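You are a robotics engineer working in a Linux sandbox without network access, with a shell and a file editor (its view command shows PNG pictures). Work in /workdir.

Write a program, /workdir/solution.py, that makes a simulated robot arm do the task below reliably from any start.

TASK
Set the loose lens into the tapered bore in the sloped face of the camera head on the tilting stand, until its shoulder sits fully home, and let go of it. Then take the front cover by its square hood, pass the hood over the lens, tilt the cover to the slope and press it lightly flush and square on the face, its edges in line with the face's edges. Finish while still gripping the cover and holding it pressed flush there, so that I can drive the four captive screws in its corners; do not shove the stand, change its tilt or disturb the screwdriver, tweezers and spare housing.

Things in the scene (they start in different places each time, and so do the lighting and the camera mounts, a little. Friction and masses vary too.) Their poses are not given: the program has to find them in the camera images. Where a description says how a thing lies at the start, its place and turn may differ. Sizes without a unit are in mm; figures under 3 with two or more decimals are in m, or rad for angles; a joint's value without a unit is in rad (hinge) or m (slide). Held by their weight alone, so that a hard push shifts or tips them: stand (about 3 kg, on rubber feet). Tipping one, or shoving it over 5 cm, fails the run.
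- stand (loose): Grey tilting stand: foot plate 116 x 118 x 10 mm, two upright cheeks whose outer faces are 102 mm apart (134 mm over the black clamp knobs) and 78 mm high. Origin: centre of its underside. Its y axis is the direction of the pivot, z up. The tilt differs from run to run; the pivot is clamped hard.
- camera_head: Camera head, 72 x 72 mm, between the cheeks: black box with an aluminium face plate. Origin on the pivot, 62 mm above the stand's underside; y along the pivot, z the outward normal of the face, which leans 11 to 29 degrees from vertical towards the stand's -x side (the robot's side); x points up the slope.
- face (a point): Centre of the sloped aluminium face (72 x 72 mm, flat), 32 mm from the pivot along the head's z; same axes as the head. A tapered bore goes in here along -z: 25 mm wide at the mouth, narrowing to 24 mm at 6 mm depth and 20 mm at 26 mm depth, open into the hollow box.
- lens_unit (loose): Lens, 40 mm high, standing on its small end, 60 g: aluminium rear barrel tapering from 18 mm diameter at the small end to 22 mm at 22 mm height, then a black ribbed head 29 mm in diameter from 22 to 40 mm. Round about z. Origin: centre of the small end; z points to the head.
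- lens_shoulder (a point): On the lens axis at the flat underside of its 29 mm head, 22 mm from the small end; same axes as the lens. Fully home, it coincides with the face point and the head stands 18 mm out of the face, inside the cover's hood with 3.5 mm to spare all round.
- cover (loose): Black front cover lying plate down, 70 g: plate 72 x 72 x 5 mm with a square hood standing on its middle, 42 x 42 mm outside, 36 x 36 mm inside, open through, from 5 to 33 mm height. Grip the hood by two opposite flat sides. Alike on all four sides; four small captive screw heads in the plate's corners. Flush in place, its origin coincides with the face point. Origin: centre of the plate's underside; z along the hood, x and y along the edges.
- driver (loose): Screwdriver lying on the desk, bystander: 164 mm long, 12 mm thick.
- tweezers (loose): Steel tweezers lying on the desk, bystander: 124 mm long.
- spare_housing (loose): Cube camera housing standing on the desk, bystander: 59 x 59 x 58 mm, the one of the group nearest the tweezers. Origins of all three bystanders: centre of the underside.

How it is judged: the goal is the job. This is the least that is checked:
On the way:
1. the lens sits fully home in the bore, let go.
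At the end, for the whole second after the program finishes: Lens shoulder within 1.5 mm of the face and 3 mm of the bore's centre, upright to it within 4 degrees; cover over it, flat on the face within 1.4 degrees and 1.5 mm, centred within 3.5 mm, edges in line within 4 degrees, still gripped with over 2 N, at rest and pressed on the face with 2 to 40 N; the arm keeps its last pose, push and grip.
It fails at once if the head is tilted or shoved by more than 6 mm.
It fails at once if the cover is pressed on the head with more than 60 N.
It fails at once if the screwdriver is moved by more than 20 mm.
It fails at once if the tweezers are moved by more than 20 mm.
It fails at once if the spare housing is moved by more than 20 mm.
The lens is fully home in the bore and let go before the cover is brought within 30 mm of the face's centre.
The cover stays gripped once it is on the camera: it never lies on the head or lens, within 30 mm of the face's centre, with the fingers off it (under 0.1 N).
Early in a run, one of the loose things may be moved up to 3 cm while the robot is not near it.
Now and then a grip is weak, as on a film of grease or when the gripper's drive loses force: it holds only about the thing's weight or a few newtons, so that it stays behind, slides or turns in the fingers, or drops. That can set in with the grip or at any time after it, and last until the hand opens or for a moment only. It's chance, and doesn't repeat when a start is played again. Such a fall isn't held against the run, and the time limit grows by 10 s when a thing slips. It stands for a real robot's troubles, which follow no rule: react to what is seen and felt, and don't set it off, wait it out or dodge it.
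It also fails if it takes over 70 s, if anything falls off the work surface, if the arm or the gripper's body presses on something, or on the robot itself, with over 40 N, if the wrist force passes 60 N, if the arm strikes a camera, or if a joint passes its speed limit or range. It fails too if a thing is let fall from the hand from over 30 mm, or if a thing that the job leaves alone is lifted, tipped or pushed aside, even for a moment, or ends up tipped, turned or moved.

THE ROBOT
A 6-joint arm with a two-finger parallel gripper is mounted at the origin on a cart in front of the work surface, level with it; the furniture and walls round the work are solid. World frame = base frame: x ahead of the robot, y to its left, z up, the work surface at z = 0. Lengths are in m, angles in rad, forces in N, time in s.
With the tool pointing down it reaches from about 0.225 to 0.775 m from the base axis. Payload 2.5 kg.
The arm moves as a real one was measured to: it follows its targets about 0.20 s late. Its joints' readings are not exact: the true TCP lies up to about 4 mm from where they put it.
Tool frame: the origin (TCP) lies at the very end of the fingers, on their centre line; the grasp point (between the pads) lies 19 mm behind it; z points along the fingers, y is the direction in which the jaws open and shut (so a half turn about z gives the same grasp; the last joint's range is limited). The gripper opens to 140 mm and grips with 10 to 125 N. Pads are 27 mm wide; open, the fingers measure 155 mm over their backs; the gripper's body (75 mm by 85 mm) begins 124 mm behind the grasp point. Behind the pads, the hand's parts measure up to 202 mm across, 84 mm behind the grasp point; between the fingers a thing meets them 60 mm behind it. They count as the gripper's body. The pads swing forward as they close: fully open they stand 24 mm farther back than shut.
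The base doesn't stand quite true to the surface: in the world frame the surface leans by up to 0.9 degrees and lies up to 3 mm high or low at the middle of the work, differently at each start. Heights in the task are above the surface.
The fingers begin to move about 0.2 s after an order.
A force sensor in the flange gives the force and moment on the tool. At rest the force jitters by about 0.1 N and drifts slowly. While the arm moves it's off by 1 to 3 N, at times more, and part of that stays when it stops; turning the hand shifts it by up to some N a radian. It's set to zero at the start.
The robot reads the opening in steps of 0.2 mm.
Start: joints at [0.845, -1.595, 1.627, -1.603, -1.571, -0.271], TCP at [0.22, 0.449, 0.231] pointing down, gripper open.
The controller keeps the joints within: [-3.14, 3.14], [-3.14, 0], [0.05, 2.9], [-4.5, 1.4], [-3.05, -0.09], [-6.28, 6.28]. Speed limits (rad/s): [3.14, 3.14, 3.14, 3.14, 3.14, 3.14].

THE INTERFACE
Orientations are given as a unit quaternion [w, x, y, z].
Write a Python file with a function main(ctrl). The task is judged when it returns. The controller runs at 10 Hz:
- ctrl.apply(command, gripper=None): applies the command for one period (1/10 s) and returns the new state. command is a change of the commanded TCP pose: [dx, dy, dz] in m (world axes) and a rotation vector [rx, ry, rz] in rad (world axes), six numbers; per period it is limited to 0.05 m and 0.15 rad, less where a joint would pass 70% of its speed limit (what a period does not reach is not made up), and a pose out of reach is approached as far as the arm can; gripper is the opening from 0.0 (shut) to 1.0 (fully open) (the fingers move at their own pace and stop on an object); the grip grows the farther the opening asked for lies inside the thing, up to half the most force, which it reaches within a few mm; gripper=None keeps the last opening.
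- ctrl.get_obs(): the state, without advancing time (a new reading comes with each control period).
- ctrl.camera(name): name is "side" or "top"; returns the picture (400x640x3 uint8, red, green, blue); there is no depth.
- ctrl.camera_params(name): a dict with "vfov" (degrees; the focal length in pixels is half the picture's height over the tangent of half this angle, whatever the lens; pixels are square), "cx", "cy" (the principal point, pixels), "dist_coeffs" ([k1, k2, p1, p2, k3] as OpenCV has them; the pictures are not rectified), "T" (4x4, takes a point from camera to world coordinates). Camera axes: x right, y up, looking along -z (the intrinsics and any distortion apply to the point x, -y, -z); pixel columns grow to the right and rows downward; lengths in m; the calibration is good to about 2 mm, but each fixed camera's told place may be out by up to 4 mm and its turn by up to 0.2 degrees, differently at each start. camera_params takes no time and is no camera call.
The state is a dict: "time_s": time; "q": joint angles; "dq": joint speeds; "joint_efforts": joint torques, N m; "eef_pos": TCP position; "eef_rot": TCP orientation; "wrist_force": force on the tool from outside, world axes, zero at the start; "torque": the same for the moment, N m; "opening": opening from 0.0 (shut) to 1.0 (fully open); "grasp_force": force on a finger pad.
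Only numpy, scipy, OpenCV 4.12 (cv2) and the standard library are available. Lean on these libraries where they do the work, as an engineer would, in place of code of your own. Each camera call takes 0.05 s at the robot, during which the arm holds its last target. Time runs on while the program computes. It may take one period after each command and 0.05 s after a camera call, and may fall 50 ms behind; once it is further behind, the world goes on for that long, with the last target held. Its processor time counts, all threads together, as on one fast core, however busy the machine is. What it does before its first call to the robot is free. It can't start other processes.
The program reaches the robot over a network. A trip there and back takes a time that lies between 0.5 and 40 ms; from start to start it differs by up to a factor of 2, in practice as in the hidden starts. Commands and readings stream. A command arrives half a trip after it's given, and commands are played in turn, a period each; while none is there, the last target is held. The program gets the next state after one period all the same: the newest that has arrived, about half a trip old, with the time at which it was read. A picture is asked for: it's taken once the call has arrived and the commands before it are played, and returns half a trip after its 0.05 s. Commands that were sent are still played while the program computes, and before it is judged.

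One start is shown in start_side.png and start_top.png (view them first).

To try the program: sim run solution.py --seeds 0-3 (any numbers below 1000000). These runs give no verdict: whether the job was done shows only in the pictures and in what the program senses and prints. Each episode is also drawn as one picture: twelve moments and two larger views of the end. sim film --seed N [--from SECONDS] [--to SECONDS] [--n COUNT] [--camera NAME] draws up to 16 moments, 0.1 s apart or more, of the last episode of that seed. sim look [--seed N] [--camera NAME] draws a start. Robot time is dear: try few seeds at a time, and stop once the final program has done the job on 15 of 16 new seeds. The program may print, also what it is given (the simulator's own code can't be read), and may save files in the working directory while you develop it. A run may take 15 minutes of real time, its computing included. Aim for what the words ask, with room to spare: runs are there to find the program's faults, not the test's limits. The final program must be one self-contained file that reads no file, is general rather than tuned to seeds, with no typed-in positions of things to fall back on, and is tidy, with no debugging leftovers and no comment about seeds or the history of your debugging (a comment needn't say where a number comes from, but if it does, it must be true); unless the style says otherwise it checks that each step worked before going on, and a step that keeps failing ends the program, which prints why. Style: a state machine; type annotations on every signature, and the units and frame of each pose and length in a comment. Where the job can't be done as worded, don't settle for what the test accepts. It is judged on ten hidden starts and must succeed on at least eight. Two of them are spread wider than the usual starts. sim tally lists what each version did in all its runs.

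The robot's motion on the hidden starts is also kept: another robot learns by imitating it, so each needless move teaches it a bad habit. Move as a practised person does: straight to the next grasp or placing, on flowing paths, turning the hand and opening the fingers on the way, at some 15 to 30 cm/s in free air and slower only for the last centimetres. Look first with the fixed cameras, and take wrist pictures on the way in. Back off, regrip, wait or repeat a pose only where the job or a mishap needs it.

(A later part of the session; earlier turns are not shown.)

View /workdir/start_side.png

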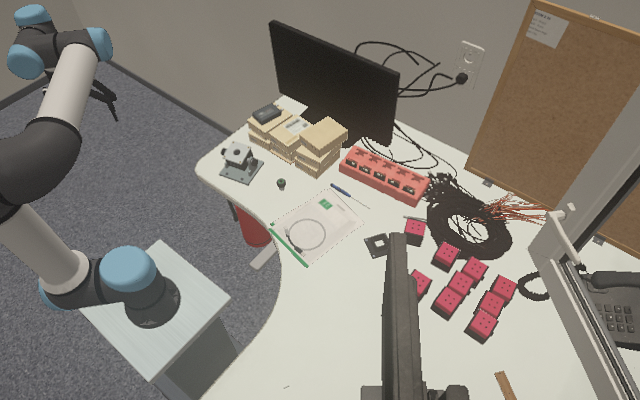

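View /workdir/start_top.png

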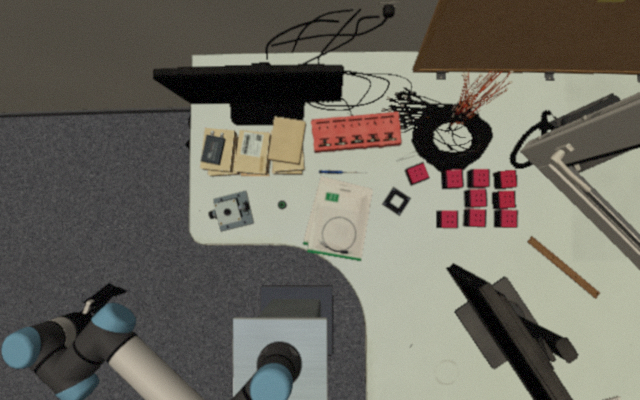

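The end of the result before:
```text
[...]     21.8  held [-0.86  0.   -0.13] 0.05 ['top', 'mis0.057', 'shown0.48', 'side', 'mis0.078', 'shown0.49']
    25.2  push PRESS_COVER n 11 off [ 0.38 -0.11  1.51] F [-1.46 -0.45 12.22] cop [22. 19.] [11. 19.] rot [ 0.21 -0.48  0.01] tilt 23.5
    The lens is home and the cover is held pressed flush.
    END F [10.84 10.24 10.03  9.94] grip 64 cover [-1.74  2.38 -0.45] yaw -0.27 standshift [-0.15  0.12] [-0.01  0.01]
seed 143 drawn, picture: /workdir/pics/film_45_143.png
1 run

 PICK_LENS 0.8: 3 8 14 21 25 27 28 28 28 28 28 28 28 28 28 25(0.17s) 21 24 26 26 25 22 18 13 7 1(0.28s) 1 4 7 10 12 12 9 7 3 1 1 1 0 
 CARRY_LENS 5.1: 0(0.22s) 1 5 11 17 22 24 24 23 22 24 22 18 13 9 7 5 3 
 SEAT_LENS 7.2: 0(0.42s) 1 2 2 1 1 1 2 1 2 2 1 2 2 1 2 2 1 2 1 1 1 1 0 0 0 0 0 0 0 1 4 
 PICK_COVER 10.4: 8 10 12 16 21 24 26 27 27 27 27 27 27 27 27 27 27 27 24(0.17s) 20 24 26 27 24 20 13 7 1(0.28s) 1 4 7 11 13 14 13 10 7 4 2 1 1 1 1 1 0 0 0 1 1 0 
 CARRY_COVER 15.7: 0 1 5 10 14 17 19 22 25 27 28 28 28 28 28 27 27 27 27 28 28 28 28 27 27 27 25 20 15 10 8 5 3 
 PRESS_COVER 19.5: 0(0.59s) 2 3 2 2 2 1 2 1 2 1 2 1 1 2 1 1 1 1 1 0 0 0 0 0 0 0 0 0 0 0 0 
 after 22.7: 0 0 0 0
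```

```bash
cd /workdir; cat src/c.py
```

```bash
cd /workdir; cat src/b.py; awk 'length>104{print FILENAME": "FNR": "length}' solution.py
```

```text
# ------------------------------------------------------------------------------- robot

PERIOD = 0.1  # s
TRAVEL_SPEED = 0.28  # m/s
APPROACH_SPEED = 0.15  # m/s
TURN_RATE = 1.0  # rad/s
STIFFNESS = 22e3  # of the arm against a hard thing, N/m
FIRM_GRIP = 40.0  # N on a pad
SENSOR = -0.344 * Z  # the point about which the sensor gives its moment, m, tool frame
LOAD_ENVELOPE = {None: [], Kind.LENS: [("load", extrude(22 * CIRCLE, 2, -15, 35))],  # mm, tool frame
                 Kind.COVER: [("load", extrude(40 * SQUARE, 2, -15, 20))]}
GRIP_WIDTH = {Kind.LENS: LENS_WIDTH, Kind.COVER: HOOD_WIDTH}


class Setback(Exception):
    """A step did not work, but the job may yet be done."""


class LostGrip(Setback):
    """The fingers do not hold the thing, which may now lie anywhere."""

    def __init__(self, kind: Kind, why: str) -> None:
        super().__init__(f"the {kind.value} {why}")
        self.kind = kind


class Robot:
    """The arm and gripper: smooth motion, pictures and touch."""

    BLEND = 4  # periods over which the path is averaged, which rounds its corners and ends

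    def __init__(self, ctrl: Any) -> None:
        self.ctrl = ctrl
        self.cameras = {name: Camera(name, ctrl.camera_params(name)) for name in ("top", "side")}
        self.state = ctrl.get_obs()
        self.target = self.tool  # commanded TCP pose, world
        self.path = deque([self.target] * self.BLEND, self.BLEND)  # latest points of the path, world
        self.wrenches: deque[Array] = deque(maxlen=2)  # latest force (N) and moment (N m), world axes
        self.wanted_gap = self.gap  # m
        self.load: Optional[Kind] = None
        self.faltered = False  # whether the grip on the load has been weak at any time

    @property
    def tool(self) -> Pose:
        """Measured world pose of the TCP."""
        rotation = Rotation.from_quat(np.roll(self.state["eef_rot"], -1))
        return Pose(np.array(self.state["eef_pos"]), rotation.as_matrix())

    @property
    def gap(self) -> float:
        """Measured distance (m) between the pads."""
        return min(float(self.state["opening"]), 1.0) * FULL_GAP

    @property
    def wrench(self) -> Array:
        """Force (N) and moment about the sensor (N m) on the tool, world axes."""
        return np.concatenate([self.state["wrist_force"], self.state["torque"]])

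    def command(self, target: Pose) -> None:
        """Send the TCP to a world pose for one period, and watch over the grip."""
        change = np.concatenate([target.p - self.target.p, turn_between(self.target.R, target.R)])
        self.state = self.ctrl.apply(change, self.wanted_gap / FULL_GAP)
        self.target = target
        self.wrenches.append(self.wrench)
        self.faltered |= self.state["grasp_force"] < FIRM_GRIP
        if self.load and self.gap < self.wanted_gap + 1.5 * MM:
            raise LostGrip(self.load, "slipped out of the fingers")

    def nudge(self, target: Pose) -> None:
        """One small unblended step to a world pose."""
        self.path.extend([target] * self.BLEND)
        self.command(target)

    def advance(self, point: Pose) -> None:
        """Extend the path to a world pose and follow it for one period."""
        self.path.append(point)
        rotation = Rotation.from_matrix([pose.R for pose in self.path]).mean()
        earlier = norm(self.wrench[:3])
        self.command(Pose(np.mean([pose.p for pose in self.path], 0), rotation.as_matrix()))
        force = self.wrench[:3]
        if norm(force) > max(20.0, earlier + 3.0):
            self.nudge(self.tool.shifted(4 * MM * force / norm(force)))
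            raise Setback("the hand ran into something")

    def glide(self, goal: Pose, speed: float) -> None:
        """Head straight for a world pose at a speed (m/s); the next move blends in."""
        self.travel([goal.p], goal.R, speed)

    def travel(self, points: Sequence[Array], orientation: Array, speed: float = TRAVEL_SPEED,
               until: Callable[[], bool] = lambda: False) -> None:
        """Pass the world points (m) at a speed (m/s), turning evenly to the orientation."""
        start = self.path[-1]
        corners = np.array([start.p, *points])
        along = np.cumsum([0, *np.linalg.norm(np.diff(corners, axis=0), axis=1)])
        rotation = turn_between(start.R, orientation)
        count = int(np.ceil(max(along[-1] / speed, norm(rotation) / TURN_RATE) / PERIOD))
        for share in np.linspace(0, 1, count + 1)[1:]:
            if until():
                return
            point = np.array([np.interp(share * along[-1], along, c) for c in corners.T])
            self.advance(Pose(point, turn(share * rotation) @ start.R))

    def arrive(self, tolerance: float) -> None:
        """Finish the path, until the TCP is within a distance (m) of its end."""
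        goal = self.path[-1]
        for period in range(12):
            if period >= self.BLEND - 1 and norm(self.tool.p - goal.p) < tolerance:
                return
            self.advance(goal)

    def look(self, names: Sequence[str] = ("top", "side")) -> dict[str, Picture]:
        """Pictures, each with the hand's pose at the moment it was taken."""
        shots = []
        for name in names:
            before, start = self.state, self.tool
            image = self.ctrl.camera(name)
            self.state = self.ctrl.get_obs()
            share = 1 - 0.05 / max(self.state["time_s"] - before["time_s"], 0.05)
            joints = before["q"] + share * (self.state["q"] - before["q"])
            shots.append((self.cameras[name], image, start.towards(self.tool, share), joints))
        margin = 3 if norm(self.state["dq"]) < 0.25 else 7  # pixels
        pictures = {}
        for camera, image, tool, joints in shots:
            arm = camera.mask(arm_shape(joints, tool), margin)
            hand = hand_shape(tool, self.gap, placed(LOAD_ENVELOPE[self.load], tool), camera.pose.p)
            pictures[camera.name] = Picture(camera, camera.unsharpen(image), tool, joints, arm,
                                            grown(arm, 1) | camera.mask(hand, margin + 2))
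        return pictures

    def grip(self, kind: Kind) -> None:
        """Close on a thing, check its width, and take hold anew if the grip feels weak."""
        width = GRIP_WIDTH[kind]
        for _ in range(3):
            self.wanted_gap = width - 14 * MM
            for period in range(10):
                earlier = self.gap
                self.nudge(self.path[-1])
                if period >= 3 and abs(self.gap - earlier) < 0.5 * MM:
                    break
            if not width - 10 * MM < self.gap < width + 3 * MM:
                raise LostGrip(kind, "is not squarely between the fingers")
            if self.state["grasp_force"] > FIRM_GRIP:
                self.load, self.faltered = kind, False
                return
            print(f"{self.state['time_s']:.1f} s: weak grip on the {kind.value}, gripping again")
            self.release(width + 10 * MM)
        raise LostGrip(kind, "cannot be gripped firmly")

    def release(self, gap: float) -> None:
        """Open the fingers to a gap (m), holding still until they are under way."""
        self.load, self.wanted_gap = None, gap
        clear = min(self.gap + 8 * MM, gap - 2 * MM)
        for _ in range(10):
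            if self.gap > clear:
                return
            self.advance(self.path[-1])
        raise Setback("the fingers do not open")

    def tare(self) -> Array:
        """The wrench that the sensor reads while the tool touches nothing."""
        self.state = self.ctrl.get_obs()
        return np.mean([*self.wrenches, self.wrench], 0)

    def push(self, goal: Array, axis: Array, force: float, zero: Array,
             overshoot: float, speed: float) -> Iterator[Array]:
        """Feel along a world axis towards a TCP goal (m, world), then bear on with a force (N).

        The hand comes in at the speed (m/s), slows for the last millimetres and gives way
        sideways. Yields the wrench, less `zero`, in each period in which it bears on something.
        Ends if it passes the goal by the overshoot (m) or has been at it for 10 s.
        """
        heading = (goal - self.target.p) / ((goal - self.target.p) @ axis)
        touching, drag, soft = False, 0.0, 0  # drag: N that yield; soft: periods without a firm stop
        for _ in range(100):
            wrench = self.wrench - zero
            thrust = -wrench[:3] @ axis
            sideways = wrench[:3] + thrust * axis
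            remaining = (goal - self.target.p) @ axis
            if remaining < -overshoot:
                return
            soft = soft + 1 if touching else 0
            if thrust > 0.55 * force:
                soft = 0
                yield wrench
            if soft > 4:  # The load is sliding, in the fingers or along a wall: press on.
                touching, drag = False, max(drag, thrust)
            if touching:
                step = axis * np.clip(0.4 * (force - thrust) / STIFFNESS, -MM, MM)
            elif thrust > drag + 2.0:  # The target runs ahead of the arm: take that lead back.
                touching = True
                step = axis * ((self.tool.p - self.target.p) @ axis + 0.9 * force / STIFFNESS)
            else:
                step = heading * PERIOD * np.clip(6 * (remaining - 1.5 * MM), 6 * MM, speed)
            give = 0.35 * sideways / STIFFNESS if norm(sideways) > 1.0 else 0.0
            self.nudge(self.path[-1].shifted(step + give))

    def touch_down(self, goal: Array, zero: Array, overshoot: float) -> bool:
        """Feel downwards to a TCP goal (m, world), or an overshoot (m) past it; whether it touched."""
        return next(self.push(goal, -Z, 6.0, zero, overshoot=overshoot, speed=12 * MM), None) is not None

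    def steer(self, motion: Pose) -> None:
        """Add a small rigid motion (world frame) to the next step of a push."""
        self.path[-1] = motion @ self.path[-1]


# --------------------------------------------------------------------------------- job

OPEN_GAP = 54 * MM  # between the pads before a grip, m
TIP_REACH = 1.4 * MM  # by which the fingertips touch sooner than they are seen to, m, tool z
LENS_GRIP_HEIGHT = 26 * MM  # of the TCP, m, lens frame: the fingertips clear the shoulder
CRUISE_HEIGHT = 0.15  # of the TCP, m, world: over the stand and its lens
LOOK_HEIGHT = 0.095  # of the TCP over the desk, m: the cameras see under the fingers
BEST_JAW_AZIMUTH = -20 * DEG  # world: the side camera sees between the fingers
SEATING_FORCE = 10.0  # N
PRESSING_FORCE = 13.0  # N
# Where to feel for the bore after each miss, m, face frame.
SEARCH_PATTERN = 3.5 * MM * np.array([[0, 0, 0], [0.7, -0.7, 0], [-0.7, 0.7, 0],
                                      [0.7, 0.7, 0], [-0.7, -0.7, 0]])
MOST_TRIES = 5


class Leveller:
    """Rocks a plate off the edge it stands on: briskly until it lands, then gently."""

    def __init__(self) -> None:
        self.streak = np.zeros(2)  # periods for which it has stood on an edge, signed by the edge
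        self.patience = np.ones(2)  # periods on an edge before it is rocked briskly
        self.under_way = np.zeros(2)  # rad ordered that the arm has yet to turn

    def step(self, pressure: Array) -> Array:
        """Angles (rad) by which to ease the +x and +y edges, for a centre of pressure (m, face axes)."""
        lean = np.clip(pressure / PLATE_HALF, -1, 1)
        edge = np.sign(lean) * (np.abs(lean) > 0.45)
        was_brisk = np.abs(self.streak) > self.patience
        self.streak = np.where(edge * self.streak > 0, self.streak + edge, edge)
        brisk = np.abs(self.streak) > self.patience
        landed = was_brisk & ~brisk
        self.patience[landed] = 4
        angles = np.where(brisk, 0.17 * edge, 0.06 * lean) * DEG - landed * self.under_way
        self.under_way = 0.45 * self.under_way + angles
        return angles


class State(Enum):
    SURVEY = auto()
    PICK_LENS = auto()
    RIGHT_LENS = auto()
    CARRY_LENS = auto()
    SEAT_LENS = auto()
    PICK_COVER = auto()
    CARRY_COVER = auto()
    PRESS_COVER = auto()
    BACK_AWAY = auto()
    DONE = auto()


class Job:
    """The state machine. Each state's method does one step, checks it and names the next."""

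    def __init__(self, ctrl: Any) -> None:
        self.robot = Robot(ctrl)
        self.scene = Scene()
        self.held = Pose(np.zeros(3))  # pose of the load, tool frame
        self.lens_home = False
        self.setbacks = dict.fromkeys(State, 0)

    def run(self) -> None:
        state = State.SURVEY
        while state is not State.DONE:
            try:
                state = getattr(self, state.name.lower())()
            except Setback as setback:
                print(f"{self.robot.state['time_s']:.1f} s, {state.name}: {setback}")
                self.setbacks[state] += 1
                if self.setbacks[state] >= MOST_TRIES:
                    print(f"Giving up: {state.name} failed {MOST_TRIES} times.")
                    return
                if isinstance(setback, LostGrip):
                    self.robot.load = None
                    self.scene.dropped.add(setback.kind)
                state = State.BACK_AWAY
        print("The lens is home and the cover is held pressed flush.")

    def survey(self) -> State:
        """Find what is still needed, and choose the step to go on with."""
        scene = self.scene
        pictures = self.robot.look()
        scene.update(pictures, [Kind.STAND], anywhere=True)
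        if not scene.knows(Kind.STAND):
            raise Setback("the stand is not to be seen")
        if self.robot.load:
            return State.CARRY_LENS if self.robot.load is Kind.LENS else State.CARRY_COVER
        self.lens_home = Kind.LENS in scene.things and bool(scene.shows_lens_home(pictures))
        needed = Kind.COVER if self.lens_home else Kind.LENS
        scene.update(pictures, [needed, Kind.COVER], anywhere=True)
        if not scene.knows(needed):
            raise Setback(f"the {needed.value} is not to be seen lying free on the desk")
        return State.PICK_COVER if self.lens_home else State.PICK_LENS

    def pick_lens(self) -> State:
        robot = self.robot
        lens, orientation = self.approach(Kind.LENS)
        if self.scene.things[Kind.LENS].posture is FALLEN:
            return State.RIGHT_LENS
        self.descend(Pose(lens.apply(LENS_GRIP_HEIGHT * Z), orientation))
        robot.arrive(8 * MM)
        robot.grip(Kind.LENS)
        self.take(lens)
        self.scene.update(robot.look(["top"]), [Kind.STAND, Kind.COVER])
        return State.CARRY_LENS

    def right_lens(self) -> State:
        """Stand a fallen lens up: gripped at 45 degrees, a half turn of the hand does it."""
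        robot, scene = self.robot, self.scene
        lens = scene.locate(Kind.LENS)
        head = lens.apply(LENS_HEAD_MIDDLE * Z)  # m, world
        self.descend(Pose(head + 10 * MM * Z, self.jaw_orientation(Kind.LENS, lens)))
        self.grip_low(head - 6 * MM * Z)
< truncated 79 characters >m

        # Lay it on free desk with its head towards the base, where the wrist has room to lean.
        places = np.array([turn(a * DEG * Z) @ (0.57 * X) for a in range(-42, 1)])  # m, world
        place = places[np.argmax(scene.room(Kind.LENS, places, contrast=0.009))]
        swing = (azimuth(-place) - azimuth(lens.R[:, 2]) + np.pi) % (2 * np.pi) - np.pi
        head = place + (scene.desk_height(place) + LENS_WIDTH / 2) * Z
        laid = Pose(head - depth * Z, turn(swing * Z) @ robot.target.R)
        lift = 0.08 * Z
        robot.glide(robot.target.shifted(lift), APPROACH_SPEED)
        robot.travel(self.route_to(laid.p + lift), laid.R)
        self.set_down(laid, LENS_WIDTH + 10 * MM)

        head = robot.target.p + depth * Z
        sideways = np.cross(place, Z) / norm(place)
        leaning = turn(45 * DEG * sideways) @ laid.R
        aslant = Pose(head + MM * leaning[:, 2], leaning)
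        robot.glide(Pose(head + 8 * MM * Z, laid.R), APPROACH_SPEED)
        robot.glide(aslant.shifted(8 * MM * Z), APPROACH_SPEED)
        self.grip_low(aslant.p)
        robot.glide(aslant.shifted(lift / 2), APPROACH_SPEED)
        quarter = Pose(np.zeros(3), turn(np.copysign(90 * DEG, -robot.state["q"][5]) * Z))
        for _ in range(2):
            robot.glide(robot.path[-1] @ quarter, APPROACH_SPEED)
        # A lying lens may sag onto its thin end; leaning a little less allows for that.
        standing = turn(-6 * DEG * sideways) @ robot.path[-1].R
        self.set_down(Pose(aslant.p + (LENS_HEAD_MIDDLE - LENS_WIDTH / 2) * Z, standing), OPEN_GAP)
        return State.BACK_AWAY

    def carry_lens(self) -> State:
        # Jaws askew to the slope, so that the top camera sees the lens between the fingers.
        self.carry(self.nearest_way(pointing_down(25 * DEG)), entry=45 * MM, hover=11 * MM)
        return State.SEAT_LENS

    def seat_lens(self) -> State:
        robot = self.robot
        face = self.sight_load()
        offset = SEARCH_PATTERN[self.setbacks[State.SEAT_LENS]]
        home = self.tool_for(face @ Pose(offset - LENS_SHOULDER * Z), robot.target.R)
        normal = face.R[:, 2]
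        zero = self.line_up(home.shifted((LENS_SHOULDER + 4 * MM) * normal))
        bearing = deque(maxlen=3)  # how far (m) short of home in the latest periods of contact
        for _ in robot.push(home.p, -normal, SEATING_FORCE, zero,
                            overshoot=5 * MM + self.held.p[2] - LENS_SHOULDER, speed=15 * MM):
            bearing.append((robot.tool.p - home.p) @ normal)
            if len(bearing) == 3 and np.ptp(bearing) < 0.25 * MM:
                break
        else:
            raise Setback("the lens found no seat")
        if bearing[-1] > 12 * MM:
            raise Setback(f"the lens stopped {bearing[-1] / MM:.0f} mm short of home")
        robot.release(OPEN_GAP)
        robot.glide(robot.target.shifted(45 * MM * normal), APPROACH_SPEED)
        self.lens_home = abs(bearing[-1]) < 3.5 * MM
        return State.PICK_COVER if self.lens_home else State.BACK_AWAY

    def pick_cover(self) -> State:
        """Grip the hood with the fingertips down on the plate, so that they can press on it."""
        robot = self.robot
        cover, orientation = self.approach(Kind.COVER)
        setback = pad_setback(OPEN_GAP)
        touch = cover.apply((PLATE_THICKNESS + TIP_REACH - setback) * Z)  # TCP, m, world
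        zero = robot.tare()
        dropped = self.scene.things[Kind.COVER].dropped
        self.descend(Pose(touch + (COVER_HEIGHT if dropped else 6 * MM) * Z, orientation))
        robot.arrive(8 * MM)
        if not robot.touch_down(touch, zero, overshoot=10 * MM):
            raise Setback("the fingertips did not find the cover's plate")
        cover = cover.shifted((robot.tool.p - touch) * Z)
        if not dropped and abs(robot.tool.p[2] - touch[2]) < 5 * MM:
            self.scene.desk_points.append(cover.p)
        rise = setback - pad_setback(HOOD_WIDTH) + 0.4 * MM  # the pads swing down as they close
        robot.nudge(Pose(np.array([*touch[:2], robot.tool.p[2] + rise]), orientation))
        robot.grip(Kind.COVER)
        self.take(cover)
        return State.CARRY_COVER

    def carry_cover(self) -> State:
        face = self.scene.face()
        quarters = round(azimuth(face.R.T @ self.robot.target.R[:, 1]) / (90 * DEG))
        self.carry(pointing_down(quarters * 90 * DEG), entry=65 * MM, hover=27 * MM)
        return State.PRESS_COVER

    def press_cover(self) -> State:
        """Press on, and rock the plate flat: until the face bears on it well inside its edges."""
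        robot = self.robot
        face = self.sight_load()
        flush, normal = self.tool_for(face, robot.target.R), face.R[:, 2]
        # Start over the lens, which leans on the bore's lower side (m, face frame).
        over = (0.7 * SEARCH_PATTERN[self.setbacks[State.PRESS_COVER]]
                + [-1.2 * MM, 0, LENS_HEIGHT - LENS_SHOULDER + 4 * MM])
        zero = self.line_up(flush.shifted(face.R @ over))
        leveller, steady = Leveller(), 0
        for wrench in robot.push(flush.p, -normal, PRESSING_FORCE, zero,
                                 overshoot=8 * MM + self.held.p[2], speed=15 * MM):
            plate = (robot.tool @ self.held).p  # m, world
            if (plate - face.p) @ normal > 11 * MM:
                raise Setback("the cover caught on the lens")
            thrust = wrench[:3] @ normal
            moment = wrench[3:] - np.cross(plate - robot.tool.apply(SENSOR), wrench[:3])
            pressure = (np.cross(normal, moment) / thrust @ face.R)[:2]  # its centre, m, face axes
            centred = np.abs(pressure).max() < 0.55 * PLATE_HALF
            held_on = abs(thrust - PRESSING_FORCE) < 3.5 and robot.state["grasp_force"] > 3.0
            steady = steady + 1 if centred and held_on else 0
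            if steady == 3:
                return State.DONE
            pivot = plate + face.R[:, :2] @ np.clip(pressure, -PLATE_HALF, PLATE_HALF)
            rock = turn(np.cross(face.R[:, :2] @ leveller.step(pressure), normal))
            robot.steer(Pose(pivot, rock) @ Pose(-pivot))
        raise Setback("the cover did not settle flush")

    def back_away(self) -> State:
        """After a mishap: rise clear, and get out of the cameras' way if they must look anew."""
        robot = self.robot
        if not robot.load:
            robot.release(OPEN_GAP)
        here = robot.path[-1]
        robot.glide(here.shifted(-35 * MM * here.R[:, 2]), APPROACH_SPEED)
        if robot.load and self.scene.knows(Kind.STAND):
            return State.CARRY_LENS if robot.load is Kind.LENS else State.CARRY_COVER
        for kind in self.scene.things.keys() - {Kind.STAND}:
            self.scene.things[kind].moved = True
        # Drawing in towards the base clears the top camera's view; swinging left clears both.
        bearing = np.clip(azimuth(here.p), -25 * DEG, 55 * DEG)
        if self.scene.dropped or self.setbacks[State.SURVEY] or bearing > 0:
            bearing = 55 * DEG
        viewpoint = turn(bearing * Z) @ [0.29, 0, 0.2]  # TCP, m, world
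        above = np.maximum(robot.path[-1].p, [-np.inf, -np.inf, CRUISE_HEIGHT])
        robot.travel([above, viewpoint], pointing_down(azimuth(here.R[:, 1])))
        robot.arrive(5 * MM)
        return State.SURVEY

    def nearest_way(self, orientation: Array) -> Array:
        """A hand orientation or its half turn, whichever is nearer the present one."""
        same = orientation[:, 1] @ self.robot.path[-1].R[:, 1] > 0
        return orientation if same else orientation @ turn(np.pi * Z)

    def jaw_orientation(self, kind: Kind, thing: Pose) -> Array:
        """A world orientation for gripping that leaves the fingers room and needs little turning."""
        if kind is Kind.COVER:
            options = azimuth(thing.R[:, 0]) % (90 * DEG) - np.array([0, 90]) * DEG
        elif self.scene.things[kind].posture is FALLEN:
            options = np.array([azimuth(thing.R[:, 1])])
        else:
            options = np.arange(-90, 61, 15) * DEG
        backs = MM * np.array([[side * out, up] for side in (-1, 1)  # of the fingers, from the thing
                               for out, up in ((34, 30), (42, 60), (58, 100))])
        points = [thing.p + backs @ [turn(option * Z) @ X, Z] for option in options]
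        room = np.minimum(self.scene.room(kind, np.array(points), contrast=0.05), 14 * MM)
        merit = 4 * room.mean(1) - 12 * MM * np.abs(options - BEST_JAW_AZIMUTH)
        return self.nearest_way(pointing_down(options[np.argmax(merit)]))

    def route_to(self, goal: Array) -> list[Array]:
        """World points (m) that take the TCP to a goal, staying high until past the stand."""
        start = self.robot.path[-1].p
        along, stand = (goal - start)[:2], (self.scene.locate(Kind.STAND).p - start)[:2]
        length = max(norm(along), MM)
        ahead = stand @ along / length
        if norm(stand - np.clip(ahead / length, 0, 1) * along) > 0.12 or length < 0.04:
            return [goal]
        past = start + np.clip((ahead + 0.11) / length, 0, 1) * (goal - start)
        return [np.array([*past[:2], max(past[2], CRUISE_HEIGHT)]), goal]

    def approach(self, kind: Kind) -> tuple[Pose, Array]:
        """Bring the open hand over a thing, looking again on the way in.

        Returns the thing's world pose and the hand's world orientation for the grip.
        """
        robot, scene = self.robot, self.scene
        if kind not in scene.things:
            raise Setback(f"the {kind.value} has not been seen")
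        robot.wanted_gap = OPEN_GAP
        thing = scene.locate(kind)
        orientation = self.jaw_orientation(kind, thing)
        far = norm((robot.tool.p - thing.p)[:2]) > 0.3
        for short in (0.12, 0.0) if far else (0.0,):  # how far (m) short of the thing to look
            over = thing.p + LOOK_HEIGHT * Z
            robot.travel(self.route_to(over), orientation,
                         until=lambda: norm((robot.path[-1].p - over)[:2]) < short)
            if not short:
                robot.arrive(7 * MM)
            pictures, seen = robot.look(["top"] if short else ["top", "side"]), scene.things[kind]
            scene.update(pictures, [kind] if self.lens_home else list(Kind))
            if scene.things[kind] is not seen:
                thing = scene.locate(kind)
                orientation = self.jaw_orientation(kind, thing)
        if not scene.knows(kind):
            raise Setback(f"the {kind.value} is no longer where it was seen")
        if self.lens_home and scene.shows_lens_home(pictures) is False:
            raise Setback("the lens is not home")
        scene.see_wrist(pictures["top"])
        scene.see_hand({"side": pictures["side"]}, robot.gap)
        return scene.locate(kind), orientation

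    def descend(self, goal: Pose) -> None:
        """Go down to a world TCP pose, making up any large offset while still high."""
        here = self.robot.path[-1]
        if norm((goal.p - here.p)[:2]) > 4 * MM or norm(turn_between(here.R, goal.R)) > 2 * DEG:
            self.robot.glide(Pose(np.array([*goal.p[:2], here.p[2] - 25 * MM]), goal.R),
                             APPROACH_SPEED)
        self.robot.glide(goal, APPROACH_SPEED)

    def grip_low(self, goal: Array) -> None:
        """Grip a lying lens with the TCP at a world point (m), or as low as the desk allows."""
        robot = self.robot
        robot.arrive(MM)
        if robot.touch_down(goal, robot.tare(), overshoot=0.0):
            robot.nudge(Pose(robot.tool.p + 2.5 * MM * Z, robot.target.R))
        robot.grip(Kind.LENS)

    def set_down(self, goal: Pose, gap: float) -> None:
        """Lower the load until it touches the desk near a world TCP pose, and open to a gap (m)."""
        robot = self.robot
        robot.glide(goal.shifted(18 * MM * Z), APPROACH_SPEED)
        robot.arrive(3 * MM)
        if not robot.touch_down(goal.p, robot.tare(), overshoot=10 * MM):
            raise Setback("the load did not touch the desk")
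        robot.nudge(Pose(robot.tool.p, goal.R))
        robot.release(gap)

    def take(self, thing: Pose) -> None:
        """Note how a thing at a world pose sits in the hand, the pads having centred it."""
        held = self.robot.tool.inverse() @ thing
        self.held = Pose(held.p * [1, 0, 1], held.R)

    def tool_for(self, seat: Pose, orientation: Array) -> Pose:
        """World TCP pose, near an orientation, that puts the load's origin and z on the seat's."""
        axis = orientation @ self.held.R[:, 2]
        orientation = Rotation.align_vectors(seat.R[:, 2], axis)[0].as_matrix() @ orientation
        return Pose(seat.p - orientation @ self.held.p, orientation)

    def carry(self, orientation: Array, entry: float, hover: float) -> None:
        """Lift the load and bring it down the face's axis from `entry` to `hover` (m above it).

        `orientation` is the hand's, in the face frame.
        """
        robot, scene = self.robot, self.scene
        if not scene.knows(Kind.STAND):
            raise Setback("the stand is no longer where it was seen")
        face, start = scene.face(), robot.path[-1]
        seated, normal = self.tool_for(face, face.R @ orientation), face.R[:, 2]
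        gate = seated.p + entry * normal
        route, away = [gate], (start.p - gate) * [1, 1, 0]
        distance = norm(away)
        if distance > 0.05:  # Carry low, rising in time to come in level over the stand.
            robot.glide(start.shifted(14 * MM * Z), APPROACH_SPEED)
            lifted = start.p + 65 * MM * Z
            route = [lifted, lifted - away * max(1 - 0.3 / distance, 0.0),
                     gate + away * min(0.11 / distance, 1.0), gate]
        robot.travel(route, seated.R)
        if robot.faltered:  # The load may hang lower than it was gripped.
            hover += 14 * MM
        robot.glide(seated.shifted(hover * normal), APPROACH_SPEED)
        robot.arrive(2.5 * MM)

    def sight_load(self) -> Pose:
        """See the hand and its load beside the face; returns the face's world pose."""
        kind, pictures = self.robot.load, self.robot.look()
        self.scene.update(pictures, [Kind.COVER] if kind is Kind.LENS else [])
        if not self.scene.knows(Kind.STAND):
            raise Setback("the stand is no longer where it was seen")
        self.held = self.scene.see_hand(pictures, self.robot.gap, kind, self.held)
        return self.scene.face()

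    def line_up(self, start: Pose) -> Array:
        """Go to the world TCP pose from which to feel ahead; returns the sensor's zero there."""
        robot, here = self.robot, self.robot.target
        count = 2 + int(max(norm(start.p - here.p) / (5 * MM),
                            norm(turn_between(here.R, start.R)) / (2 * DEG)))
        for share in np.linspace(0, 1, count + 1)[1:]:
            robot.nudge(here.towards(start, 1 - (1 - share) ** 2))
        return robot.tare()


def main(ctrl: Any) -> None:
    Job(ctrl).run()
```

```text
# ------------------------------------------------------------------------------- scene

class Kind(Enum):
    STAND = "stand"
    LENS = "lens"
    COVER = "cover"


@dataclass(frozen=True)
class Posture:
    """One way in which a thing rests on the desk, with the angles (rad) that this leaves free."""
    pose: Callable[[Array, Array], Pose]  # (world place of its mark, angles) -> its world pose
    shape: Callable[[Pose, Array, Array], Shape]  # (its world pose, angles, eye) -> shape
    guesses: list[list[float]]
    spreads: list[float]


def stand_pose(bore: Array, angles: Array) -> Pose:
    """Angles: turn about the vertical, the head's tilt, and the desk's lean about x and y."""
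    axes = turn([*angles[2:], 0]) @ turn(angles[0] * Z)
    offset = face_pose(Pose(np.zeros(3), axes), angles[1]).p
    return Pose((bore - offset) * [1, 1, 0], axes)


def upright_pose(middle: Array, angles: Array) -> Pose:
    """Angles: turn about the vertical, or none for a round thing."""
    return Pose(middle * [1, 1, 0], turn(np.sum(angles) * Z))


def fallen_pose(head: Array, angles: Array) -> Pose:
    """A lens on its side, its x axis down. Angles: azimuth of its z axis."""
    axes = turn(angles[0] * Z) @ turn(90 * DEG * Y)
    return Pose(np.array([*head[:2], LENS_WIDTH / 2]) - LENS_HEAD_MIDDLE * axes[:, 2], axes)


FALLEN = Posture(fallen_pose, lambda pose, _, eye: lens_shape(pose, eye),
                 [[a * DEG] for a in range(0, 360, 30)], [1.0])
POSTURES = {
    Kind.STAND: [Posture(stand_pose, lambda pose, angles, eye: stand_shape(pose, angles[1], eye),
                         [[a * DEG, 20 * DEG, 0, 0] for a in range(-36, 61, 12)],
                         [1.0, 0.3, 0.4 * DEG, 0.4 * DEG])],
    Kind.LENS: [Posture(upright_pose, lambda pose, _, eye: lens_shape(pose, eye), [[]], []), FALLEN],
    Kind.COVER: [Posture(upright_pose, lambda pose, _, eye: cover_shape(pose, eye),
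                         [[a * DEG] for a in range(0, 90, 15)], [1.0])],
}
# Height (m, above the desk) of the mark by which each thing is first spotted from above.
MARK_HEIGHT = {Kind.STAND: 92 * MM, Kind.LENS: 32 * MM, Kind.COVER: 10 * MM}
HELD_SHAPE = {Kind.LENS: lens_shape, Kind.COVER: cover_shape}
CAP_CENTRE = np.array([-1.7, 0.7, -371.5]) * MM  # of the wrist's blue cap, m from the TCP, link 5 axes
MOST_STRAY = {"top": 0.16, "side": 0.24}  # of a thing on the desk
MOST_MISFIT = {"top": 0.12, "side": 0.17}  # of the hand, or of a thing before the stand


@dataclass(frozen=True)
class Sighting:
    camera: Camera
    point: Array  # m, world
    shift: Array  # pixels from the point's projection to where it was seen
    covariance: Array  # pixels^2


@dataclass
class Thing:
    posture: Posture
    drawn: Pose  # world pose at which its model was rendered
    angles: Array  # rad, as the posture has them
    sightings: list[Sighting]
    pictures: dict[str, Picture]  # those it was measured in
    moved: bool = False
    dropped: bool = False  # if so, it may lie on top of some low clutter

    def shape(self, camera: Camera) -> Shape:
        return self.posture.shape(self.drawn, self.angles, camera.pose.p)


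def exposed_like(image: Array, other: Array) -> Array:
    """A picture scaled to the exposure of another of the same scene."""
    sample, target = image[::8, ::8], other[::8, ::8]
    bright = sample.min(2) > np.median(sample)
    gain = np.median(target[bright] / sample[bright], axis=0)
    return cv2.transform(image, np.diag(gain))


def spot(kind: Kind, picture: Picture, barred: Array) -> Iterator[Array]:
    """Likely world places (m) of a thing's dark mark in the top picture, best first."""
    camera, height = picture.camera, MARK_HEIGHT[kind]
    pitch = (camera.pose.p[2] - height) / camera.focal / MM  # mm per pixel
    half = int((54 if kind is Kind.COVER else 25) / pitch)
    grid = np.dstack(np.mgrid[-half:half + 1, -half:half + 1]) * pitch
    if kind is Kind.COVER:
        radii = [np.abs(grid @ turn(a * DEG * Z)[:2, :2]).max(2) for a in range(0, 90, 15)]
        distances = [np.abs(radius - 26.5) - 9.5 for radius in radii]
    else:
        distances = [np.linalg.norm(grid, axis=2) - (12 if kind is Kind.STAND else 14)]
    brightness = picture.image[..., 0].astype(np.float32)
    templates = [np.float32(np.clip(d / 5 + 0.5, 0, 1)) for d in distances]
    score = np.max([cv2.matchTemplate(brightness, t, cv2.TM_CCOEFF_NORMED) for t in templates], 0)
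    if kind is Kind.LENS:  # Its green ring marks it out even beside something dark.
        pallor = np.float32(picture.image) @ np.float32([0.5, -1, 0.5])
        score = np.maximum(score, cv2.matchTemplate(pallor, templates[0], cv2.TM_CCOEFF_NORMED))
    window = np.ones((2 * half + 1,) * 2, np.uint8)
    faint = cv2.erode(brightness, window) > 0.7 * cv2.dilate(brightness, window)
    score = np.pad(score, half) * ~(barred | faint)
    for _ in range(40):
        _, best, _, pixel = cv2.minMaxLoc(score)
        if best < 0.5:
            return
        cv2.circle(score, pixel, half, 0, -1)
        place = camera.point_at(pixel, height)
        if place[0] > 0 and 0.225 < norm(place[:2]) < 0.8:
            yield place


def measure(kind: Kind, place: Array, pictures: dict[str, Picture], lead: str) -> Optional[Thing]:
    """Fit a thing's model about a world place (m); None unless the lead camera plainly shows it."""
    def view_of(picture: Picture, shape: Shape) -> View:
        return View(picture.camera, picture.image, picture.behind_robot, shape)

    def model_of(posture: Posture) -> Model:
        return lambda angles, eye: posture.shape(posture.pose(place, angles), angles, eye)

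    def plain(view: View, posture: Posture) -> bool:
        """Whether the fit is good, and of a dark thing on the bright desk."""
        if view.stray > MOST_STRAY[view.camera.name] or view.misfit > 0.19 or view.shown < 0.7:
            return False
        colours = view.image[view.compared] / view.white
        around = (255 * view.behind[view.compared] ** (1 / view.camera.gamma) / view.white).mean(1)
        darkness = np.median(around) - np.percentile(colours.mean(1), 12)
        if kind is Kind.STAND:
            return darkness > 0.15
        if np.median(around) < 0.75 or darkness < 0.25:
            return False
        if view.camera.name == "side" and np.mean(around < 0.6) > 0.03:
            return False  # Furniture may stand before it.
        if kind is Kind.COVER and view.camera.name == "top":  # The desk shows through its hood.
            middle = view.camera.project(place) + view.shift - view.corner
            return bool(np.mean(cv2.getRectSubPix(view.image, (3, 3), middle) / view.white) > 0.65)
        if kind is Kind.LENS and view.camera.name == lead:  # Standing, it shows its green ring.
            green = np.percentile(colours @ [-0.5, 1, -0.5], 90) > 0.06 * darkness
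            return green != (posture is FALLEN)
        return True

    def steps_of(posture: Posture) -> Array:
        return np.full(len(posture.spreads), (5 if posture is FALLEN else 1) * DEG)

    def rough_fit(posture: Posture) -> tuple[View, Posture, Array]:
        model, eye = model_of(posture), pictures[lead].camera.pose.p
        options = [(guess, model(np.array(guess), eye)) for guess in posture.guesses]
        view = view_of(pictures[lead], [patch for _, shape in options for patch in shape])
        guess, shape = min(options, key=lambda option: view.align(option[1]))
        view.align(shape)
        angles = fit([view], lambda free, _: model(np.array([*free, *guess[2:]]), eye),
                     guess[:2], 1.5 * steps_of(posture)[:2], posture.spreads[:2], rounds=4)
        return view, posture, np.array([*angles, *guess[2:]])

    fits = [rough for rough in map(rough_fit, POSTURES[kind]) if plain(*rough[:2])]
    if not fits:
        return None
    first, posture, angles = min(fits, key=lambda rough: rough[0].misfit)
    views, model = [first], model_of(posture)
    for name in pictures.keys() - {lead}:
        shape = model(angles, pictures[name].camera.pose.p)
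        second = view_of(pictures[name], shape)
        second.align(shape)
        fit([second], lambda *_: shape, [], [], [], rounds=2)
        if plain(second, posture):
            views.append(second)
    angles = fit(views, model, angles, steps_of(posture), posture.spreads, rounds=4)
    sightings = [Sighting(v.camera, place, v.shift, v.covariance) for v in views]
    return Thing(posture, posture.pose(place, angles), angles, sightings, pictures)


def track(thing: Thing, picture: Picture) -> Array:
    """The world place (m), within some centimetres of its last, to which a thing's mark has gone."""
    camera, mark = picture.camera, thing.sightings[0].point
    view = View(camera, picture.image, picture.behind_robot, thing.shape(camera), search=14)
    tone, cover = view.sketch(thing.shape(camera))
    template = (tone + 1 - cover)[view.search:-view.search, view.search:-view.search]
    seen = np.where(view.visible, grey(view.image / view.white), np.float32(0.9))
    place = cv2.minMaxLoc(cv2.matchTemplate(seen, template[2:-2, 2:-2], cv2.TM_CCOEFF_NORMED))[3]
    return camera.point_at(camera.project(mark) + place - (view.search + 2), mark[2])


class Scene:
    """What the cameras have shown of the things, in the frame in which the arm reports itself."""

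    # Standard deviations of the unknowns: each camera's place (m) and turn (rad), then the
    # desk's height (m) at MIDDLE and its slopes along x and y.
    SPREADS = 2 * ([3 * MM] * 3 + [0.14 * DEG] * 3) + [2.2 * MM, 0.4 * DEG, 0.4 * DEG]
    CAMERA_TERMS = {"top": slice(0, 6), "side": slice(6, 12)}
    DESK_TERMS = slice(12, 15)
    MIDDLE = np.array([0.5, -0.15])  # of the work area, m, world x and y

    def __init__(self) -> None:
        self.things: dict[Kind, Thing] = {}
        self.history: list[Thing] = []  # every measurement, for what it tells of the cameras
        self.dropped: set[Kind] = set()
        self.hand_sightings: list[Sighting] = []
        self.desk_points: list[Array] = []  # felt points of the desk, m, world
        self.backdrops: dict[str, Array] = {}  # each camera's latest picture without the robot

    def knows(self, kind: Kind) -> bool:
        return kind in self.things and not self.things[kind].moved

    def update(self, pictures: dict[str, Picture], wanted: Sequence[Kind],
               anywhere: bool = False) -> None:
        """Notice what has moved; seek wanted things that are lost, near their places or anywhere."""
        for name, picture in pictures.items():
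            earlier = exposed_like(self.backdrops.get(name, picture.image), picture.image)
            self.backdrops[name] = np.where(picture.behind_robot[..., None], earlier, picture.image)
            for kind, thing in self.things.items():
                thing.moved = thing.moved or self.looks_moved(kind, picture)
        for kind in wanted:
            if self.knows(kind):
                continue
            for place, lead in self.leads(kind, pictures, anywhere):
                thing = measure(kind, place, pictures, lead)
                if thing:
                    thing.dropped = kind in self.dropped
                    self.things[kind] = thing
                    self.history.append(thing)
                    break

    def leads(self, kind: Kind, pictures: dict[str, Picture],
              anywhere: bool) -> list[tuple[Array, str]]:
        """World places (m) at which to look for a thing, each with the camera that suggests it."""
        if not anywhere:
            return [(track(self.things[kind], picture), name)
                    for name, picture in pictures.items() if kind in self.things]
        top = pictures["top"]
        barred = top.behind_robot.copy()
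        for other in filter(self.knows, Kind):
            barred |= top.camera.mask(self.things[other].shape(top.camera), 1)
        if kind in self.things:  # It is where it was at first, or where the desk has darkened since.
            first = next(t for t in self.history if t.posture in POSTURES[kind])
            before = exposed_like(first.pictures["top"].image, top.image)
            changed = grown(grey(top.image) < 0.75 * grey(before) - 8, 10)
            barred |= ~(changed | first.pictures["top"].behind_robot
                        | top.camera.mask(first.shape(top.camera), 10))
        return [(place, "top") for place in itertools.islice(spot(kind, top, barred), 6)]

    def looks_moved(self, kind: Kind, picture: Picture) -> bool:
        thing, camera = self.things[kind], picture.camera
        if camera.name not in thing.pictures:
            return False
        before = thing.pictures[camera.name]
        area = camera.mask(thing.shape(camera), 2) & ~before.behind_robot & ~picture.behind_robot
        if kind is Kind.STAND:
            area &= ~camera.mask(self.seated_lens(camera), 6)
        if area.sum() < 20:
            return False
        old = exposed_like(before.image, picture.image)[area].mean(1)
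        changed = np.abs(picture.image[area].mean(1) - old) > max(0.13 * old.max(), 15)
        return bool(changed.sum() > 5 + 0.01 * area.sum())

    def seated_lens(self, camera: Camera) -> Shape:
        stand = self.things[Kind.STAND]
        face = face_pose(stand.drawn, stand.angles[1])
        return lens_shape(face @ Pose(-LENS_SHOULDER * Z), camera.pose.p)

    def shows_lens_home(self, pictures: dict[str, Picture]) -> Optional[bool]:
        """Whether the lens is seen home in the bore; None if the robot hides the face."""
        stand, verdicts = self.things[Kind.STAND], []
        for sighting in stand.sightings:
            camera = sighting.camera
            if camera.name not in pictures:
                continue
            picture, shape = pictures[camera.name], self.seated_lens(camera)
            empty = exposed_like(stand.pictures[camera.name].image, picture.image)
            view = View(camera, picture.image, picture.behind_robot, shape, empty)
            view.shift = view.expected = sighting.shift
            view.match_colours(camera.outlines(shape))
            if view.shown > 0.9:
                fit([view], lambda *_: shape, [], [], [])
                off = norm(view.shift - sighting.shift) / norm(camera.slopes(sighting.point)[0])
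                verdicts.append(view.misfit < MOST_MISFIT[camera.name] and off < 4.5 * MM)
        return all(verdicts) if verdicts else None

    def camera_terms(self, camera: Camera, point: Array, count: int) -> Array:
        """Pixel shift of a world point (m) per unit of each of the unknowns."""
        terms = np.zeros((2, count))
        lever = np.cross(np.eye(3), point - camera.pose.p).T
        terms[:, self.CAMERA_TERMS[camera.name]] = camera.slopes(point) @ np.hstack([np.eye(3), lever])
        return terms

    def desk_terms(self, point: Array) -> Array:
        return np.array([1, *(point[:2] - self.MIDDLE)])

    def adjust(self, site: Array) -> tuple[Array, Array]:
        """Least-squares unknowns and their covariance, for work at a world site (m).

        The unknowns are those of SPREADS, then each measured thing's offset (m, world axes) from
        where it was drawn. The arm's own error varies with its pose, so sightings of the
        hand count less the farther they are from the site.
        """
        spreads = np.concatenate([self.SPREADS] + [[0.05, 0.05, (12 if t.dropped else 0.1) * MM]
                                                   for t in self.history])
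        count = len(spreads)
        rows, targets = [np.diag(1 / spreads)], [np.zeros(count)]

        def add(terms: Array, sighting: Sighting, doubt: float) -> None:
            weight = np.linalg.inv(np.linalg.cholesky(sighting.covariance + doubt ** 2 * np.eye(2)))
            rows.append(weight @ terms)
            targets.append(weight @ sighting.shift)

        for seen in self.hand_sightings:
            add(self.camera_terms(seen.camera, seen.point, count), seen,
                0.07 + 0.9 * norm(seen.point - site))
        for i, thing in enumerate(self.history):
            first = len(self.SPREADS) + 3 * i
            for seen in thing.sightings:
                terms = self.camera_terms(seen.camera, seen.point, count)
                slopes = seen.camera.slopes(seen.point)
                terms[:, self.DESK_TERMS] = np.outer(slopes[:, 2], self.desk_terms(seen.point))
                terms[:, first:first + 3] = slopes
                add(terms, seen, 0.12)
        for point in self.desk_points:
            terms = np.zeros((1, count))
            terms[0, self.DESK_TERMS] = self.desk_terms(point)
            rows.append(terms / (0.6 * MM))
            targets.append(point[2:] / (0.6 * MM))
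        design = np.vstack(rows)
        covariance = np.linalg.inv(design.T @ design)
        return covariance @ design.T @ np.concatenate(targets), covariance

    def desk_height(self, point: Array) -> float:
        """World z (m) of the desk under a world point (m)."""
        return float(self.desk_terms(point) @ self.adjust(point)[0][self.DESK_TERMS])

    def locate(self, kind: Kind) -> Pose:
        """Best world pose of a thing."""
        thing = self.things[kind]
        site = thing.sightings[0].point
        unknowns, _ = self.adjust(site)
        first = len(self.SPREADS) + 3 * [t is thing for t in self.history].index(True)
        place = thing.drawn.p + unknowns[first:first + 3] + self.desk_height(site) * Z
        if kind is Kind.STAND:
            return Pose(place, thing.drawn.R)
        return Pose(place, turn([*self.things[Kind.STAND].angles[2:], 0]) @ thing.drawn.R)

    def face(self) -> Pose:
        """Best world pose of the face."""
        return face_pose(self.locate(Kind.STAND), self.things[Kind.STAND].angles[1])

    def see_wrist(self, picture: Picture) -> None:
        """Sight the upright wrist's blue cap from above, where it hides the fingers."""
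        camera = picture.camera
        centre = picture.tool.p + link_poses(picture.joints)[4].R @ CAP_CENTRE  # m, world
        pixel = camera.project(centre)
        patch = cv2.getRectSubPix(picture.image, (61, 61), tuple(pixel), patchType=cv2.CV_32F)
        blueness = patch[..., 2] - patch[..., 0]
        hue, middle = blueness / (patch[..., 2] + patch[..., 0] + 20), np.s_[24:37, 24:37]
        blue = np.uint8((hue > 0.6 * np.median(hue[middle]))
                        & (blueness > 0.3 * np.median(blueness[middle])))
        _, labels, stats, centroids = cv2.connectedComponentsWithStats(
            cv2.morphologyEx(blue, cv2.MORPH_OPEN, np.ones((5, 5), np.uint8)))
        cap = labels[30, 30]
        radius = np.sqrt(stats[cap, cv2.CC_STAT_AREA] / np.pi) / norm(camera.slopes(centre)[0])
        shift = centroids[cap] - 30
        if cap and 35 * MM < radius < 40 * MM and norm(shift) < 8:
            self.hand_sightings.append(Sighting(camera, centre, shift, 0.45 ** 2 * np.eye(2)))

    def see_hand(self, pictures: dict[str, Picture], gap: float, kind: Optional[Kind] = None,
                 held: Pose = Pose(np.zeros(3))) -> Pose:
        """Sight the fingers at a gap (m); returns the measured tool-frame pose of their load."""
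        tools = {id(p.camera.pose.p): p.tool for p in pictures.values()}

        def slipped(values: Array) -> Pose:
            """Values: error of the gap, slide along tool x and z (m), turn about tool y (rad)."""
            grip = -8 * MM * Z  # middle of the pinched area, m, tool frame
            return (Pose(grip + [values[1], 0, values[2]], turn(values[3] * Y))
                    @ held.shifted(-grip))

        def model(values: Array, eye: Array) -> Shape:
            tool = tools[id(eye)]
            load = HELD_SHAPE[kind](tool @ slipped(values), eye) if kind else []
            return hand_shape(tool, gap + values[0], load, eye)

        count = 4 if kind else 1
        views = []
        for name, picture in pictures.items():
            camera, tool = picture.camera, picture.tool
            fingers = extrude(SQUARE * [14, gap / 2 / MM + 8], 2, -35 if kind else -80, 0)  # mm, tool
            extent = placed([("finger", fingers)], tool)
            extent += HELD_SHAPE[kind](tool @ held, camera.pose.p) if kind else []
            hidden = picture.behind_arm
            if not kind:  # Whatever is not bare desk may stand in front of the fingers.
                backdrop = grey(self.backdrops[name])
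                hidden = hidden | grown(backdrop < 0.7 * np.percentile(backdrop[::4, ::4], 90), 1)
            view = View(camera, picture.image, hidden, extent, self.backdrops[name])
            unknowns, covariance = self.adjust(tool.p)
            terms = self.camera_terms(camera, tool.p, len(unknowns))
            view.shift = view.expected = terms @ unknowns
            view.doubt = float(np.sqrt(np.trace(terms @ covariance @ terms.T))) + 0.1
            if view.doubt > 1.0 and not kind:
                view.align(model(np.zeros(count), camera.pose.p))
            view.match_colours(camera.outlines(extent))
            if view.shown > 0.1:
                views.append(view)

        def trusted(view: View) -> bool:
            return (view.misfit < MOST_MISFIT[view.camera.name] and view.shown > 0.07
                    and norm(view.shift - view.expected) < 3.5 * view.doubt)

        values, steps = np.zeros(4), [MM, MM, MM, 2 * DEG]
        loose = [copy.copy(view) for view in views]
        if views:
            values[:count] = fit(views, model, np.zeros(count), steps[:count],
                                 [MM, 2 * MM, 0.5 * MM, 0.15 * DEG][:count])
        if views and kind:  # Believe in a slip only if that explains the pictures clearly better.
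            slip = fit(loose, model, np.zeros(4), steps, [MM, 4 * MM, 8 * MM, 10 * DEG],
                       rounds=8 if all(map(trusted, views)) else 20)
            if norm([v.misfit for v in loose]) < 0.91 * norm([v.misfit for v in views]):
                values, views = slip, loose
        views = list(filter(trusted, views))
        self.hand_sightings += [Sighting(v.camera, pictures[v.camera.name].tool.p, v.shift,
                                         v.covariance) for v in views]
        return slipped(values) if views else held

    def room(self, kind: Kind, points: Array, contrast: float) -> Array:
        """Distance (m) from world points (m) to the nearest edge seen from above, this thing apart.

        Edges count from a contrast, the relative change of brightness per pixel.
        """
        thing = self.things[kind]
        camera = thing.pictures["top"].camera
        brightness = cv2.GaussianBlur(np.log(self.backdrops["top"] + np.float32(20)), (7, 7), 1.2)
        slope = np.hypot(cv2.Sobel(brightness, -1, 1, 0), cv2.Sobel(brightness, -1, 0, 1)) / 8
        bare = (slope.max(2) < contrast) | camera.mask(thing.shape(camera), 5)
        distance = cv2.distanceTransform(np.uint8(bare), cv2.DIST_L2, 5)
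        pixels = np.clip(camera.project(points).round(), 0, np.array(camera.SIZE[::-1]) - 1)
        columns, rows = np.moveaxis(pixels.astype(int), -1, 0)
        return distance[rows, columns] * camera.pose.p[2] / camera.focal


solution.py: 1127: 105
solution.py: 1159: 105
```

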